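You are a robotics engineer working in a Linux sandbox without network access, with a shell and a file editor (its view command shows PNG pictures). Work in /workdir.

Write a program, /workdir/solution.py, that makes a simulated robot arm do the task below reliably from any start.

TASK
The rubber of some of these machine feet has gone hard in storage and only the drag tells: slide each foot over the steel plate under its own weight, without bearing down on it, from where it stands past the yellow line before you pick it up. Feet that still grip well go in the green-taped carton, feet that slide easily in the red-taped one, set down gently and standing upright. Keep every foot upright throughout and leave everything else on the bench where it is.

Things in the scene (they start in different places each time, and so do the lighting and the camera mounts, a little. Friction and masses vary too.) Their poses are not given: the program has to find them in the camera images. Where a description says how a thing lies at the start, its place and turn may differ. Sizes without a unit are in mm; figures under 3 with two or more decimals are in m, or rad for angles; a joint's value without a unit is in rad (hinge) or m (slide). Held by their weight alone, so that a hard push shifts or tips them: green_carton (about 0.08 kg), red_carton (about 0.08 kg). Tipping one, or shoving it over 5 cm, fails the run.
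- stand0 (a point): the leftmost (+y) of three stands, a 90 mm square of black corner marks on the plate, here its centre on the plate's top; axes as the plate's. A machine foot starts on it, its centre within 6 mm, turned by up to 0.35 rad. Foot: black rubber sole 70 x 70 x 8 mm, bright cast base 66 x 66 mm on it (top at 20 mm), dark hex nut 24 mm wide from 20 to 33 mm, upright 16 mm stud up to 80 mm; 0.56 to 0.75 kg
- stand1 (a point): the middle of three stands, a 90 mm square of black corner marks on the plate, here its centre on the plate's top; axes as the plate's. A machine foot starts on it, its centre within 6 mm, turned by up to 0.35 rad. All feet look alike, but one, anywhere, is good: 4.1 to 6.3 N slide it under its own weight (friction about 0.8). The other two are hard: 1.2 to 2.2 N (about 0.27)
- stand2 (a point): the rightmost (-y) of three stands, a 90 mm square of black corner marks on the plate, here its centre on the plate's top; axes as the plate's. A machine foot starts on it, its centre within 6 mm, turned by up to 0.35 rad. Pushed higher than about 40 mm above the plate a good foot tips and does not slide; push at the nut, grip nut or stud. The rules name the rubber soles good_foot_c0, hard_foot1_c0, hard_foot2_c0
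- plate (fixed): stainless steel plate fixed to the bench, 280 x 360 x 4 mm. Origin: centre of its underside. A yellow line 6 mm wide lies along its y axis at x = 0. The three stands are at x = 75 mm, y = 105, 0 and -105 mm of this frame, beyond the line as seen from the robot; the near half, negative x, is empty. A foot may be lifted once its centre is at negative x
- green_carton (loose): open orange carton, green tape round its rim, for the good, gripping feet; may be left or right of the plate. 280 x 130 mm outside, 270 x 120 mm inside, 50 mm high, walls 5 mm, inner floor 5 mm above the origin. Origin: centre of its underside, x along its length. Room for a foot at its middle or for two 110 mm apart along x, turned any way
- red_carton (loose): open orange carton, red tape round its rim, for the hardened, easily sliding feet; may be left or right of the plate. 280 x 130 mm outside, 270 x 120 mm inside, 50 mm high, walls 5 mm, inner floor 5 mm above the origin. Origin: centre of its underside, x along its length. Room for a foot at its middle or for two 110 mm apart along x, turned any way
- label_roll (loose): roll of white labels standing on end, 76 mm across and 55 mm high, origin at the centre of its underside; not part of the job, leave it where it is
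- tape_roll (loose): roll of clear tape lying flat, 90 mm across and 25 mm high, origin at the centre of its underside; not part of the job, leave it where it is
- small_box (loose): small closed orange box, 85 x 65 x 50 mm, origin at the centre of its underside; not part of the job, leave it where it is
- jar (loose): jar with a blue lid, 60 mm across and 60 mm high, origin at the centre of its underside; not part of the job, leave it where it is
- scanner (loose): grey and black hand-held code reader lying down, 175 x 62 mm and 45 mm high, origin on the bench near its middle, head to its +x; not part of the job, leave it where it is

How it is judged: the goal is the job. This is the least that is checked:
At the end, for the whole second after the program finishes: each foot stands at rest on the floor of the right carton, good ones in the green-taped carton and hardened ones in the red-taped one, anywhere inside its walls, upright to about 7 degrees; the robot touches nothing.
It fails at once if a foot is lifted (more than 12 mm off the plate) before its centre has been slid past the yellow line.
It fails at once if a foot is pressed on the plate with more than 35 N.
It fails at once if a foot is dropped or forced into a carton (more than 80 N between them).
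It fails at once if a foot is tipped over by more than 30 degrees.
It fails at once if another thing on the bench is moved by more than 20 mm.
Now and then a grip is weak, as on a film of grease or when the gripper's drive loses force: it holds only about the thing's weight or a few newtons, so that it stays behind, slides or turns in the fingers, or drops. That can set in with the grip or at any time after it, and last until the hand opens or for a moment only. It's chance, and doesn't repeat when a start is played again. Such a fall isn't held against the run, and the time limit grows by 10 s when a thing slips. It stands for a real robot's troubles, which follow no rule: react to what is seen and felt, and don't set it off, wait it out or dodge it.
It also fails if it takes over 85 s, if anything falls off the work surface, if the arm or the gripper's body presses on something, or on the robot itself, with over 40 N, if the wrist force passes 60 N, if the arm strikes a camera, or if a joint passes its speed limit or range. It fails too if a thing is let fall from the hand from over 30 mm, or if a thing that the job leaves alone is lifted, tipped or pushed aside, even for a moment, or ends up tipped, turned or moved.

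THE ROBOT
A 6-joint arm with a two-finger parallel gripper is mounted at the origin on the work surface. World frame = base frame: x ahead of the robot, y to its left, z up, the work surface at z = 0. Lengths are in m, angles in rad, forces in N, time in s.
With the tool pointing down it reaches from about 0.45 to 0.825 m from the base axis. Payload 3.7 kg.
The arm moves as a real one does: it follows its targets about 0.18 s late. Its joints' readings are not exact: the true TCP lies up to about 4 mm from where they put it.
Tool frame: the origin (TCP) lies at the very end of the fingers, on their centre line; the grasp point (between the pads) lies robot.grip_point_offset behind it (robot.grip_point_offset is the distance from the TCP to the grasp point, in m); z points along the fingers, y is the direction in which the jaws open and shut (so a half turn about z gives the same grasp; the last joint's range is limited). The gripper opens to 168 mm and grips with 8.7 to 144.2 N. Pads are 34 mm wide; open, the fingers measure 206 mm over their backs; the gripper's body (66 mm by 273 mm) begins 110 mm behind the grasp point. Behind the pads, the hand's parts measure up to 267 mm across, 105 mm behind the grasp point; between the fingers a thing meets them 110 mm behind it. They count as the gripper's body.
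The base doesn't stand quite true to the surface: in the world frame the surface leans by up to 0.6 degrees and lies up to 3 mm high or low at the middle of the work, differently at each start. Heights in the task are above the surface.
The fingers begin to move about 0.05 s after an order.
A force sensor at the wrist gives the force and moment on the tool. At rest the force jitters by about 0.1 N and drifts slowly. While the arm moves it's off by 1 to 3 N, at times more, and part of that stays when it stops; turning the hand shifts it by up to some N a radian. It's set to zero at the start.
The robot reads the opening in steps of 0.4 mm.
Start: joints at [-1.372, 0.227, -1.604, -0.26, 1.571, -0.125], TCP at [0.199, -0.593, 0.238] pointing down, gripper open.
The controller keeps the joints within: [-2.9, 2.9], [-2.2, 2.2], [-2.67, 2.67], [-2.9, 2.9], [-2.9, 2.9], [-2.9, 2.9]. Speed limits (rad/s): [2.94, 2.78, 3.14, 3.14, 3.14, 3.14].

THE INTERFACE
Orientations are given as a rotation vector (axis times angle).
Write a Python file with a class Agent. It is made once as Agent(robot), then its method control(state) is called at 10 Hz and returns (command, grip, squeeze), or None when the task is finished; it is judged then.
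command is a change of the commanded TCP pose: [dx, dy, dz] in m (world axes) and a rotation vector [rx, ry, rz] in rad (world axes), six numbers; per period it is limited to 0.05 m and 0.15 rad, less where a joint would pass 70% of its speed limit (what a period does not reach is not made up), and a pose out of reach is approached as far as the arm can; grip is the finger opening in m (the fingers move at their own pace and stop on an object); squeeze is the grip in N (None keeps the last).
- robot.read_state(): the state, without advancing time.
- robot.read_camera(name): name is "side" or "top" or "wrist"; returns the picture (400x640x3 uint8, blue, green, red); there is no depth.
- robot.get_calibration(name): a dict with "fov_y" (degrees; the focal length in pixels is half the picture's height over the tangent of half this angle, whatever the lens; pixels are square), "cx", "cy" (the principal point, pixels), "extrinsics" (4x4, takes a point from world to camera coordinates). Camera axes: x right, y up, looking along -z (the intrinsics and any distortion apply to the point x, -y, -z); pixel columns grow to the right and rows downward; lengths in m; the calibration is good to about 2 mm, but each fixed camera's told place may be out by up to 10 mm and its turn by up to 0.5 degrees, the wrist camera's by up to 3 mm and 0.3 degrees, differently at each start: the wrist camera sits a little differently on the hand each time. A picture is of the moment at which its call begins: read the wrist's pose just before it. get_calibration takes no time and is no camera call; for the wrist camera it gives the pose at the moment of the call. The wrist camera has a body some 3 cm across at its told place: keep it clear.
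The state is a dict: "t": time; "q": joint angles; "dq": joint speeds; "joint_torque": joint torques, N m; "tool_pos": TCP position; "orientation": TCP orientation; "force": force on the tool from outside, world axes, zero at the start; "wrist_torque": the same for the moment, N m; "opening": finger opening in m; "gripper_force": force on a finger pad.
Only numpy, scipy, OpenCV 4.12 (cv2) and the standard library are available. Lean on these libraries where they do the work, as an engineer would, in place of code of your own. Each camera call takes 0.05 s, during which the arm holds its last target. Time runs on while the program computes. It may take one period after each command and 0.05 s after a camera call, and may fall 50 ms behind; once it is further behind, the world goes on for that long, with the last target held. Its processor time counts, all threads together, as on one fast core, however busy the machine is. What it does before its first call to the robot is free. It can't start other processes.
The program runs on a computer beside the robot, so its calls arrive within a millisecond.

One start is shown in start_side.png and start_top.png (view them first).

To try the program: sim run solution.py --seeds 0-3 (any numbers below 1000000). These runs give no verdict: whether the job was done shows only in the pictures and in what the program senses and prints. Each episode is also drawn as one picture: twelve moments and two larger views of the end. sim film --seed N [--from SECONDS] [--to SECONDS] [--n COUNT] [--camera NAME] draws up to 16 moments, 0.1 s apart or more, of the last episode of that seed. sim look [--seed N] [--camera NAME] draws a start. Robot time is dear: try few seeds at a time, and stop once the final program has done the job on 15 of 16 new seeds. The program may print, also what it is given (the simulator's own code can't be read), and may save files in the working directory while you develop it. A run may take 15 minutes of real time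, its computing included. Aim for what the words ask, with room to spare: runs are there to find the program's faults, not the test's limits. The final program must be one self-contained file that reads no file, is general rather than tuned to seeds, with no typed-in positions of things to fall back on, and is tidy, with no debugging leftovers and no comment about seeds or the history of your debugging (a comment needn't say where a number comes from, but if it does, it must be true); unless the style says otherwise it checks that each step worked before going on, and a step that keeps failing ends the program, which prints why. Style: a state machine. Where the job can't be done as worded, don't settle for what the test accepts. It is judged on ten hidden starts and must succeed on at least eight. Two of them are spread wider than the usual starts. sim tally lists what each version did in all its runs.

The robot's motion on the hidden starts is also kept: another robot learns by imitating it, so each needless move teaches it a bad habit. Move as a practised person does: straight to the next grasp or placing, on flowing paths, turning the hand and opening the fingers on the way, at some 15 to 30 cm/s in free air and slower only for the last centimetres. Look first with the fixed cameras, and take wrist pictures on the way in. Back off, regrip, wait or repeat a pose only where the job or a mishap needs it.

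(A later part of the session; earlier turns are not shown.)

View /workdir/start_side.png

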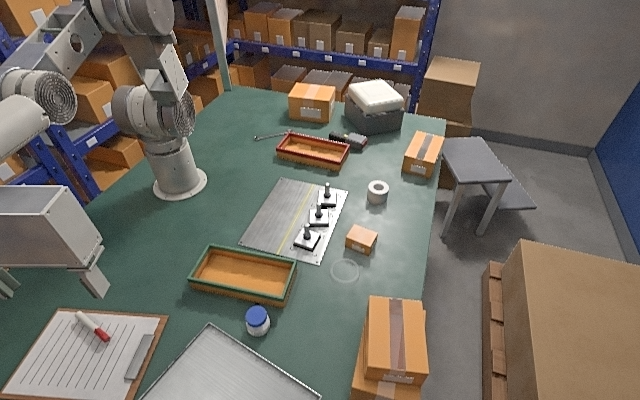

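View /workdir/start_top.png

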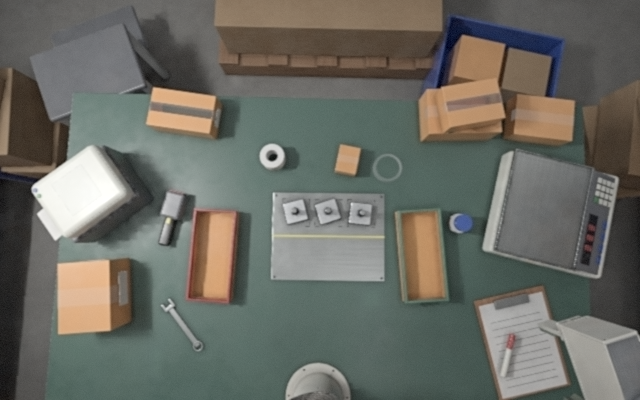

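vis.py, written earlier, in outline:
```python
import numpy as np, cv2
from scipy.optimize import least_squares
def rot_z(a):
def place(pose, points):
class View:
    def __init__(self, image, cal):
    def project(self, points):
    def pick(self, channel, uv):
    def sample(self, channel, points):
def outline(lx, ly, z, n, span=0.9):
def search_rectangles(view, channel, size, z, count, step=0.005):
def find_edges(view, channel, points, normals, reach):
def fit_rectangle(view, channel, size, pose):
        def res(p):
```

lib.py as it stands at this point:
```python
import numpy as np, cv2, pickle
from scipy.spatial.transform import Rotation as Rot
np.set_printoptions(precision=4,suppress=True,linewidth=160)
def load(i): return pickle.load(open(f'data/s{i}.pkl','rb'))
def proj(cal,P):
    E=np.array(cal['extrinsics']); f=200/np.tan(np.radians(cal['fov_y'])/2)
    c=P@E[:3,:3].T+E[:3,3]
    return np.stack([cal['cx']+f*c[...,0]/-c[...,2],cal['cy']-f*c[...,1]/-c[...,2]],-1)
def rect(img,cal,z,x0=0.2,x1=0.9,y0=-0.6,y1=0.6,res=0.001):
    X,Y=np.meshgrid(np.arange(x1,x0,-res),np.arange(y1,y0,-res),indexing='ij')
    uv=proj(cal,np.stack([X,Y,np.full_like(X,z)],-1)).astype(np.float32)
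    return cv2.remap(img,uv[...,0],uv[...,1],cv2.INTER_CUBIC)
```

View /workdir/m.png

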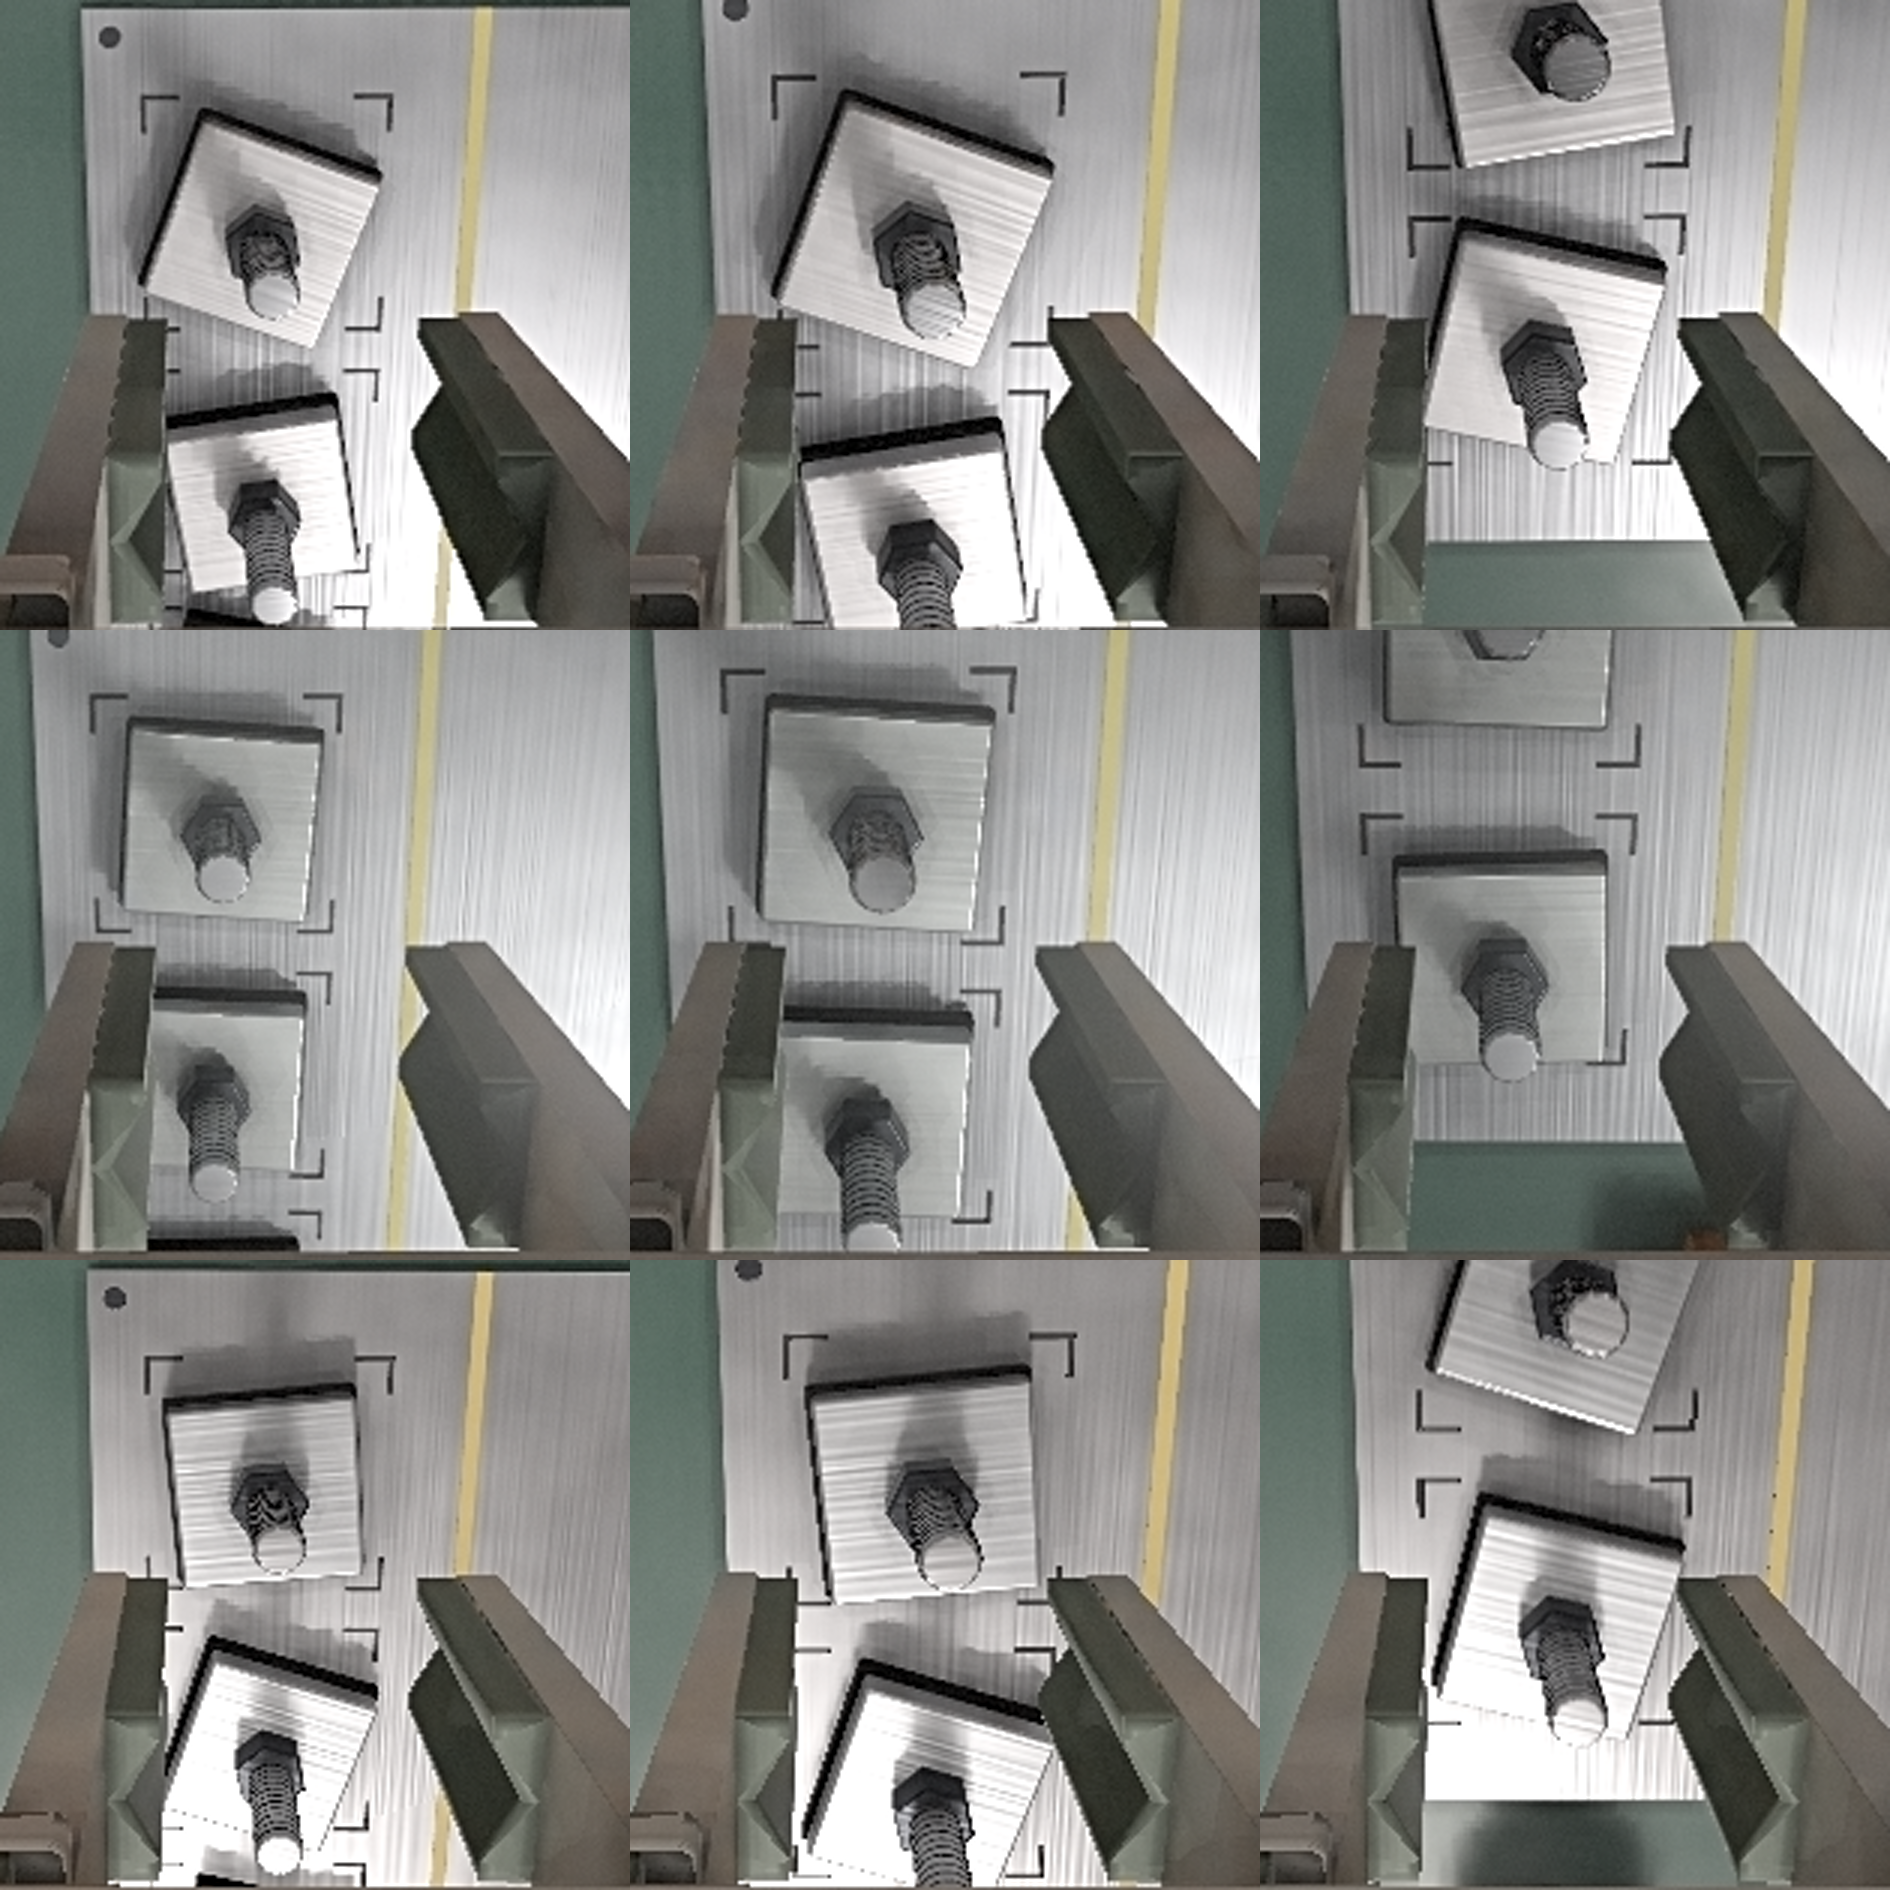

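```bash
cd /workdir; cat > vis2.py <<'E'
from vis import *
def prism(radius, sides, z0, z1, turn=0.0):
    a = turn + np.arange(sides) * 2 * np.pi / sides
    return np.array([(radius * np.cos(k), radius * np.sin(k), z) for z in (z0, z1) for k in a])

FOOT_PARTS = [(prism(0.0495, 4, 0, 0.008, np.pi / 4), 0), (prism(0.0467, 4, 0.008, 0.020, np.pi / 4), 150),
              (prism(0.0467, 4, 0.020, 0.020, np.pi / 4), 210), (prism(0.0139, 6, 0.020, 0.033), 40),
              (prism(0.008, 12, 0.033, 0.080), 70), (prism(0.008, 12, 0.080, 0.080), 150)]

def fill(canvas, uv, shade):
    hull = cv2.convexHull(np.round(uv * 16).astype(np.int32))
    cv2.fillConvexPoly(canvas, hull, shade, cv2.LINE_AA, 4)

def slopes(image, knee):
    image = cv2.GaussianBlur(image.astype(np.float32), (0, 0), 0.8)
    g = np.dstack([cv2.Sobel(image, cv2.CV_32F, 1, 0), cv2.Sobel(image, cv2.CV_32F, 0, 1)]) / 8
    return g / np.sqrt((g * g).sum(2, keepdims=True) + knee ** 2)

def ground(view, uv, z):
    ray = view.ext[:3, :3].T @ np.append((uv - view.centre) * [1, -1] / view.focal, -1)
    return view.eye + ray * (z - view.eye[2]) / ray[2]

def match_foot(view, field, guess, reach, turns):
    uv = view.project(guess[:3] + [0, 0, 0.02])
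    scale = view.focal / np.linalg.norm(view.eye - guess[:3])
    half, margin = int(0.06 * scale), int(reach * scale) + 1
    corner = np.round(uv).astype(int) - half
    size = 2 * half + 1
    window = cv2.warpAffine(field, np.float32([[1, 0, margin - corner[0]], [0, 1, margin - corner[1]]]), (size + 2 * margin,) * 2)
    best = (-1, guess)
    for turn in turns:
        pose = guess + [0, 0, 0, turn]
        canvas = np.full((3*size, 3*size), 170, np.uint8)
        for points, shade in FOOT_PARTS:
            fill(canvas, (view.project(place(pose, points)) - corner)*3+1, shade)
        template = slopes(cv2.resize(canvas,(size,size),interpolation=cv2.INTER_AREA), 25)
        score = cv2.matchTemplate(window, template, cv2.TM_CCORR) / np.linalg.norm(template, axis=2).sum()
        _, top, _, at = cv2.minMaxLoc(score)
        if top > best[0]:
            pose[:2] = ground(view, uv + np.array(at) - margin, guess[2] + 0.02)[:2]
            best = (top, pose)
    return best

def find_foot(view, guess, reach, turn):
    field = slopes(view.grey, 0.06)
    _, pose = match_foot(view, field, guess, reach, np.arange(-turn, turn + 0.01, 0.1))
    return match_foot(view, field, pose, 0.004, np.arange(-0.075, 0.08, 0.025))
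def draw(view,pose,im):
    for points, shade in FOOT_PARTS:
        cv2.polylines(im,[cv2.convexHull(np.round(view.project(place(pose, points))*16).astype(np.int32))],True,(0,0,255),1,cv2.LINE_AA,4)

def hand_mask(view, st):
    from scipy.spatial.transform import Rotation as Rot
    R=Rot.from_rotvec(st['orientation']); m=np.zeros((400,640),np.uint8); h=st['opening']/2
    boxes=[[(x,s*y,z) for x in (-0.022,0.022) for y,z in ((h-0.004,0.004),(h+0.024,0.004),(h-0.004,-0.13),(h+0.04,-0.13))] for s in (1,-1)]
    boxes.append([(x,y,z) for x in (-0.04,0.04) for y in (-0.15,0.15) for z in (-0.112,-0.16)])
    for b in boxes: fill(m,view.project(st['tool_pos']+R.apply(b)),255)
    return m

def fit_plate(view, channel, mask, pose, reaches):
    pts, nrm = outline(0.28,0.36, 0, 40)
    prior=pose.copy()
    for reach in reaches:
        P=place(pose,pts)
        hit, n2, strength = find_edges(view, channel, P, nrm @ rot_z(pose[3]).T, reach)
        uv=view.project(P)
        ok=(np.abs(uv-[320,200])<[316-reach,196-reach]).all(1)&(view.pick(mask,hit[None])[0]==0)&(view.pick(mask,uv[None])[0]==0)
        def res(p): return np.r_[((view.project(place(p, pts[ok])) - hit[ok]) * n2[ok]).sum(1),(p-prior)/[0.02,0.02,0.02,0.1]]
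        r = least_squares(res, pose, loss="cauchy", f_scale=0.25*reach, x_scale=[.001,.001,.001,.01])
        pose=r.x
    good=np.zeros(160,bool); good[ok]=np.abs(r.fun[:-4])<1
    return pose, good.reshape(4,40).sum(1), ok.reshape(4,40).sum(1)
E
python3 - <<'E'
from lib import *
from vis2 import *
import glob,time
ims=[]
for f in sorted(glob.glob('data/p1_*')):
    d=pickle.load(open(f,'rb')); p0=d['plate']; print(f,p0)
    v=View(*d['top'])
    for y in (-.105,0,.105):
        s,p=find_foot(v,np.append(place(p0,[0.075,y,0]),p0[3]),0.012,0.4); print('top',round(s,2),rot_z(-p0[3])@(p[:3]-p0[:3]),p[3]-p0[3])
    for k,e in enumerate([e for e in d['log'] if 'pic' in e]):
        if k<4: continue
        t=time.process_time(); v=View(*e['pic']); m=hand_mask(v,e)
        p,g,ok=fit_plate(v,v.red,m,p0,(25,8,3))
        p2,g2,ok2=fit_plate(v,v.image.astype(np.float32).sum(2),m,p,(3,2))
        t1=time.process_time()
        s,q=find_foot(v,np.append(place(p2,[0.075,-.105,0]),p2[3]),0.015,0.4)
        print(k,e['tool_pos'],p,g,p2,g2,ok2,'foot',round(s,2),rot_z(-p2[3])@(q[:3]-p2[:3]),round(q[3]-p2[3],2),round(t1-t,3),round(time.process_time()-t1,3))
        if k in (5,7,12):
            im=v.image.copy(); draw(v,q,im); im[m>0]=im[m>0]//2+[100,0,0]; ims.append(im)
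cv2.imwrite('m.png',np.vstack([np.hstack(ims[i:i+3]) for i in range(0,9,3)]))
E
```

View /workdir/m.png

```text
data/p1_4292.pkl [ 0.4293 -0.0375  0.004  -0.1214]
top 0.71 [ 0.0777 -0.1016  0.    ] -0.35000000000000003
top 0.64 [0.0747 0.0031 0.    ] 0.14999999999999986
top 0.75 [0.0787 0.0992 0.    ] -0.22500000000000003
4 [ 0.4318 -0.2419  0.1737] [ 0.4202 -0.0379  0.0054 -0.1123] [ 6  0  3 39] [ 0.4202 -0.0371  0.0038 -0.113 ] [ 6  0  3 40] [ 6  0  3 40] foot 0.36 [ 0.0782 -0.0995  0.    ] -0.32 0.024 0.035
5 [ 0.4561 -0.2029  0.1654] [ 0.4202 -0.0385  0.0055 -0.1111] [ 7  0 11 40] [ 0.4199 -0.0376  0.0036 -0.1125] [ 7  0 11 40] [ 7  0 11 40] foot 0.64 [ 0.0782 -0.1012  0.    ] -0.35 0.022 0.039
6 [ 0.475  -0.1734  0.1595] [ 0.4199 -0.0389  0.0052 -0.1101] [ 8  0 16 40] [ 0.42   -0.0381  0.004  -0.1116] [ 8  0 16 40] [ 8  0 16 40] foot 0.72 [ 0.0781 -0.1015  0.    ] -0.35 0.024 0.04
7 [ 0.4869 -0.1562  0.1561] [ 0.4199 -0.0388  0.0052 -0.1089] [10  0 19 40] [ 0.4198 -0.0382  0.004  -0.1101] [10  0 19 40] [10  0 19 40] foot 0.73 [ 0.0781 -0.1017  0.    ] -0.35 0.023 0.04
8 [ 0.4916 -0.1523  0.1544] [ 0.4201 -0.0391  0.0054 -0.1109] [10  0 19 40] [ 0.42   -0.0383  0.0041 -0.1117] [10  0 19 40] [10  0 19 40] foot 0.73 [ 0.0781 -0.1018  0.    ] -0.35 0.023 0.039
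9 [ 0.4916 -0.152   0.1408] [ 0.4201 -0.0392  0.0054 -0.111 ] [10  0 19 40] [ 0.42   -0.0384  0.0042 -0.1121] [10  0 19 40] [10  0 19 40] foot 0.73 [ 0.078  -0.1019  0.    ] -0.35 0.022 0.041
10 [ 0.4911 -0.1515  0.1202] [ 0.4201 -0.0393  0.0053 -0.1116] [ 9  0 17 40] [ 0.42   -0.0385  0.0043 -0.1123] [ 9  0 17 40] [ 9  0 17 40] foot 0.73 [ 0.0778 -0.1011  0.    ] -0.35 0.023 0.043
11 [ 0.4907 -0.151   0.1065] [ 0.42   -0.0393  0.0052 -0.1109] [ 9  0 17 40] [ 0.4199 -0.0386  0.0043 -0.1118] [ 9  0 17 40] [ 9  0 17 40] foot 0.73 [ 0.0777 -0.1012  0.    ] -0.35 0.022 0.046
12 [ 0.492  -0.1427  0.1052] [ 0.4199 -0.0392  0.0052 -0.1101] [10  0 18 40] [ 0.4199 -0.0386  0.0043 -0.1117] [10  0 18 40] [10  0 18 40] foot 0.74 [ 0.0776 -0.1013  0.    ] -0.35 0.022 0.047
13 [ 0.4963 -0.1139  0.1072] [ 0.4201 -0.0391  0.0052 -0.1105] [13  0 21 40] [ 0.42   -0.0387  0.0044 -0.1114] [13  0 21 40] [13  0 21 40] foot 0.73 [ 0.0776 -0.1015  0.    ] -0.35 0.022 0.046
14 [ 0.5015 -0.0716  0.1092] [ 0.4202 -0.0391  0.0053 -0.1092] [18  0 26 40] [ 0.4201 -0.0388  0.0044 -0.1105] [18  0 26 40] [18  0 26 40] foot 0.72 [ 0.0775 -0.1017  0.    ] -0.35 0.024 0.048
15 [ 0.5062 -0.0242  0.1108] [ 0.4206 -0.0368  0.0055 -0.1065] [22  0 29  0] [ 0.4204 -0.0368  0.0046 -0.1072] [22  0 29  0] [22  0 29  0] foot 0.71 [ 0.0774 -0.105   0.    ] -0.35 0.023 0.048
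16 [0.5115 0.0186 0.1134] [ 0.421  -0.0368  0.0058 -0.1068] [22  0 29  0] [ 0.4208 -0.0368  0.0048 -0.1068] [22  0 29  0] [22  0 29  0] foot 0.48 [ 0.0774 -0.1057  0.    ] -0.35 0.022 0.046
data/p1_5150.pkl [ 0.5151 -0.0204  0.004   0.1092]
top 0.7 [ 0.075 -0.105  0.   ] -0.10000000000000007
top 0.65 [ 0.0777 -0.0035  0.    ] -0.025000000000000105
top 0.7 [0.075 0.105 0.   ] 0.024999999999999897
4 [ 0.5182 -0.2139  0.1728] [ 0.5231 -0.0304  0.0033  0.1089] [12  0  2 40] [ 0.5231 -0.0298  0.0022  0.1083] [12  0  2 40] [12  0  2 40] foot 0.57 [ 0.0738 -0.1051  0.    ] -0.08 0.022 0.036
5 [ 0.5526 -0.1725  0.1653] [ 0.5231 -0.031   0.0037  0.1092] [15  0 10 40] [ 0.523  -0.0304  0.0026  0.1091] [15  0 10 40] [15  0 10 40] foot 0.63 [ 0.0739 -0.105   0.    ] -0.05 0.022 0.039
6 [ 0.5792 -0.1413  0.1597] [ 0.5233 -0.0315  0.0041  0.1096] [13  0 16 40] [ 0.5231 -0.0309  0.003   0.1098] [13  0 16 40] [13  0 16 40] foot 0.65 [ 0.0739 -0.105   0.    ] -0.05 0.02 0.039
7 [ 0.5955 -0.1231  0.1557] [ 0.5232 -0.0318  0.0042  0.1116] [12  0 20 40] [ 0.5231 -0.0312  0.0032  0.1103] [12  0 20 40] [12  0 20 40] foot 0.63 [ 0.074 -0.105  0.   ] -0.08 0.022 0.039
8 [ 0.6013 -0.1181  0.1542] [ 0.5232 -0.0317  0.0041  0.1115] [12  0 20 40] [ 0.523  -0.0313  0.0032  0.1116] [12  0 20 40] [12  0 20 40] foot 0.64 [ 0.074 -0.105  0.   ] -0.05 0.022 0.04
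9 [ 0.6017 -0.1179  0.141 ] [ 0.5233 -0.0318  0.0042  0.111 ] [11  0 20 40] [ 0.523  -0.0314  0.0033  0.1121] [11  0 20 40] [11  0 20 40] foot 0.62 [ 0.074 -0.105  0.   ] -0.05 0.021 0.041
10 [ 0.6011 -0.1173  0.12  ] [ 0.5233 -0.0319  0.0043  0.1117] [11  0 18 40] [ 0.5231 -0.0315  0.0034  0.1111] [11  0 18 40] [11  0 18 40] foot 0.62 [ 0.0741 -0.105   0.    ] -0.05 0.021 0.046
11 [ 0.6007 -0.1169  0.1065] [ 0.5233 -0.032   0.0042  0.1116] [11  0 18 40] [ 0.5232 -0.0316  0.0035  0.1108] [11  0 18 40] [11  0 18 40] foot 0.61 [ 0.0741 -0.105   0.    ] -0.08 0.021 0.047
12 [ 0.5999 -0.1085  0.1048] [ 0.5232 -0.0319  0.0042  0.112 ] [12  0 18 40] [ 0.5231 -0.0315  0.0034  0.1114] [12  0 19 40] [12  0 19 40] foot 0.59 [ 0.0741 -0.105   0.    ] -0.08 0.023 0.049
13 [ 0.5973 -0.0794  0.107 ] [ 0.5232 -0.032   0.0041  0.1136] [15  0 22 40] [ 0.5231 -0.0316  0.0034  0.1129] [15  0 22 40] [15  0 22 40] foot 0.59 [ 0.0741 -0.1059  0.    ] -0.08 0.022 0.05
14 [ 0.5928 -0.037   0.109 ] [ 0.5222 -0.0209  0.0041  0.1126] [19  0 26 13] [ 0.522  -0.0207  0.0033  0.1136] [19  0 26 16] [19  0 26 40] foot 0.51 [ 0.0734 -0.1173  0.    ] -0.08 0.038 0.05
15 [0.588  0.0099 0.1115] [ 0.5223 -0.0198  0.0042  0.1122] [23  0 30  0] [ 0.5221 -0.0198  0.0034  0.1132] [23  0 30  0] [23  0 30  0] foot 0.6 [ 0.0735 -0.1186  0.    ] -0.08 0.021 0.047
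16 [0.5831 0.0526 0.1134] [ 0.5226 -0.0198  0.0043  0.1128] [23  0 29  0] [ 0.5224 -0.0198  0.0034  0.1131] [23  0 29  0] [23  0 29  0] foot 0.33 [ 0.0744 -0.1189  0.    ] -0.05 0.022 0.047
data/p1_6074.pkl [ 0.6075  0.0118  0.004  -0.1011]
top 0.67 [ 0.0746 -0.1018  0.    ] 0.09999999999999988
top 0.7 [ 0.0718 -0.0004  0.    ] -0.30000000000000004
top 0.76 [0.075 0.105 0.   ] -0.25
4 [ 0.5741 -0.2007  0.1726] [ 0.5962  0.0122  0.0018 -0.0987] [ 9  0  0 29] [ 0.5954  0.013   0.0018 -0.0988] [ 9  0  0 28] [ 9  0  0 28] foot 0.4 [ 0.0784 -0.1021  0.    ] -0.0 0.021 0.035
5 [ 0.6151 -0.158   0.1654] [ 0.596   0.0121  0.0017 -0.098 ] [10  0  8 40] [ 0.5958  0.013   0.0001 -0.0976] [ 9  0  8 40] [ 9  0  8 40] foot 0.57 [ 0.076  -0.1025  0.    ] 0.1 0.022 0.036
6 [ 0.6461 -0.125   0.1595] [ 0.5958  0.0119  0.002  -0.0977] [ 8  0 16 40] [ 0.5956  0.0126  0.0005 -0.0973] [ 8  0 16 40] [ 8  0 16 40] foot 0.69 [ 0.076  -0.1027  0.    ] 0.07 0.021 0.039
7 [ 0.6651 -0.1059  0.1556] [ 0.5958  0.0116  0.0023 -0.0987] [10  0 19 40] [ 0.5952  0.0124  0.0006 -0.0961] [10  0 19 40] [10  0 19 40] foot 0.68 [ 0.076  -0.1028  0.    ] 0.1 0.021 0.038
8 [ 0.6709 -0.1012  0.1533] [ 0.5956  0.0115  0.0021 -0.0973] [10  0 19 40] [ 0.5954  0.0121  0.0007 -0.0984] [10  0 19 40] [10  0 19 40] foot 0.66 [ 0.076  -0.1028  0.    ] 0.1 0.021 0.038
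9 [ 0.672  -0.1011  0.1407] [ 0.5954  0.0116  0.0018 -0.096 ] [10  0 19 39] [ 0.5951  0.0121  0.0004 -0.0959] [10  0 19 40] [10  0 19 40] foot 0.67 [ 0.076  -0.1029  0.    ] 0.1 0.021 0.041
10 [ 0.6714 -0.1005  0.1195] [ 0.5958  0.0116  0.0019 -0.0981] [ 9  0 17 39] [ 0.5954  0.0119  0.0006 -0.0967] [ 9  0 17 40] [ 9  0 17 40] foot 0.67 [ 0.0759 -0.103   0.    ] 0.1 0.022 0.043
11 [ 0.6712 -0.1002  0.1061] [ 0.5956  0.0113  0.002  -0.0965] [ 9  0 17 40] [ 0.5955  0.0118  0.0009 -0.0971] [ 9  0 17 40] [ 9  0 17 40] foot 0.68 [ 0.0758 -0.1021  0.    ] 0.1 0.022 0.045
12 [ 0.6725 -0.092   0.105 ] [ 0.5957  0.0115  0.002  -0.0965] [10  0 17 40] [ 0.5955  0.0121  0.001  -0.0969] [10  0 17 40] [10  0 17 40] foot 0.68 [ 0.0759 -0.1031  0.    ] 0.1 0.021 0.046
13 [ 0.6754 -0.0627  0.106 ] [ 0.5955  0.0117  0.0022 -0.095 ] [13  0 21 40] [ 0.5954  0.0123  0.0011 -0.0956] [13  0 21 40] [13  0 21 40] foot 0.68 [ 0.0758 -0.1032  0.    ] 0.1 0.023 0.049
14 [ 0.6799 -0.0203  0.1089] [ 0.5957  0.0118  0.0023 -0.0945] [18  0 26 40] [ 0.5955  0.0122  0.0012 -0.0946] [18  0 26 40] [18  0 26 40] foot 0.71 [ 0.0758 -0.1033  0.    ] 0.1 0.023 0.047
15 [0.6847 0.0266 0.111 ] [ 0.5958  0.0125  0.0025 -0.0921] [21  0 29  0] [ 0.5955  0.0125  0.0014 -0.0921] [22  0 29  0] [22  0 29  0] foot 0.68 [ 0.0758 -0.1042  0.    ] 0.07 0.021 0.046
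16 [0.6889 0.0693 0.1125] [ 0.5961  0.0125  0.0028 -0.0917] [22  0 29  0] [ 0.5958  0.0125  0.0017 -0.0921] [22  0 29  0] [22  0 29  0] foot 0.47 [ 0.0758 -0.105   0.    ] 0.1 0.021 0.046
```

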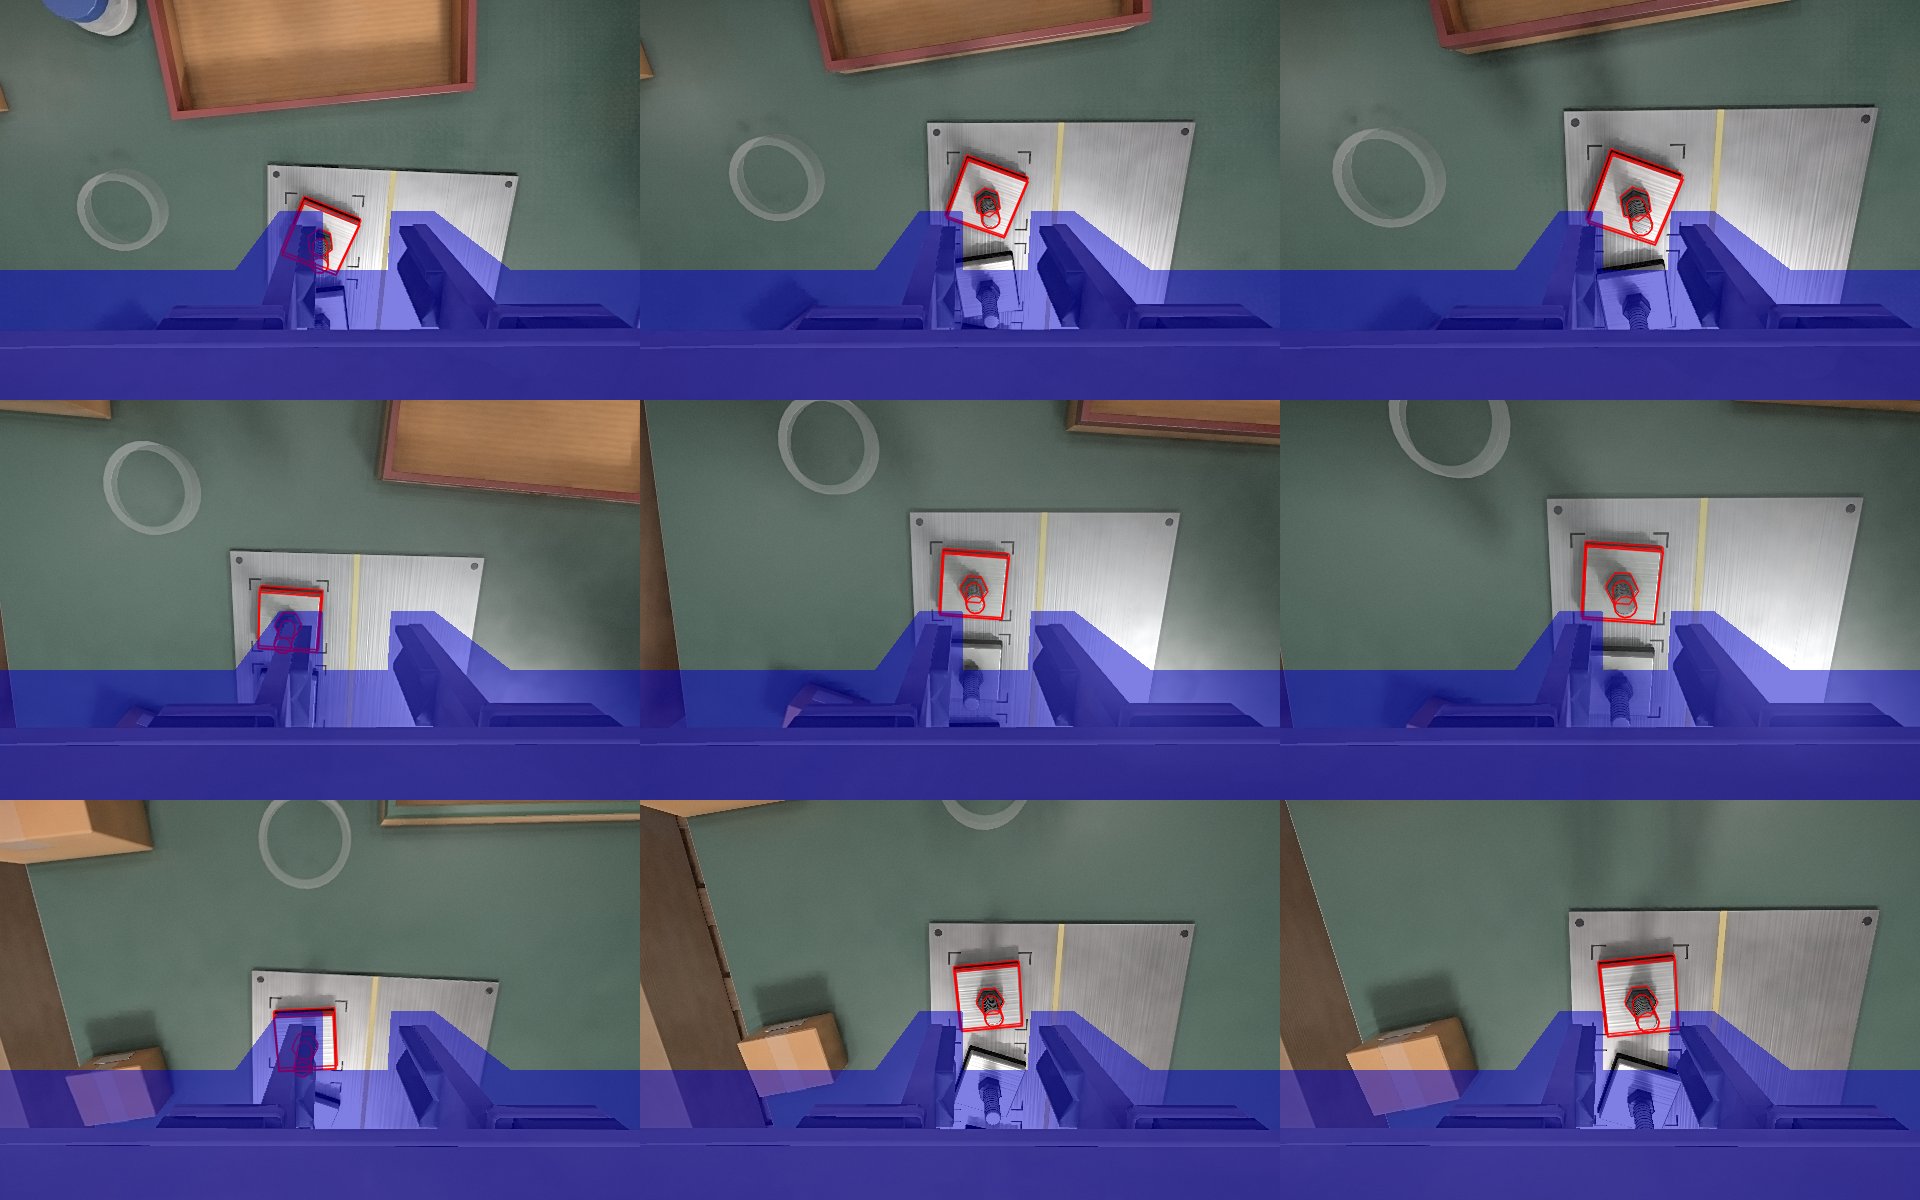

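```bash
cd /workdir; python3 - <<'E'
from lib import *
import glob
fs=sorted(glob.glob('data/p1_*'))
rows=[]
for f in fs[1:]:
    d=pickle.load(open(f,'rb'))
    im=[e['pic'][0] for e in d['log'] if 'pic' in e]
    rows.append(cv2.resize(im[2][0:260,:],None,fx=3,fy=3,interpolation=cv2.INTER_CUBIC))
t=[]
for i in range(8):
    im=load(i)['wrist'][0]
    t.append(cv2.resize(np.vstack([im[210:270,190:250],im[210:270,460:520]]),None,fx=4,fy=4,interpolation=cv2.INTER_NEAREST))
rows.append(np.hstack(t))
cv2.imwrite('m.png',np.vstack(rows))
E
```

View /workdir/m.png

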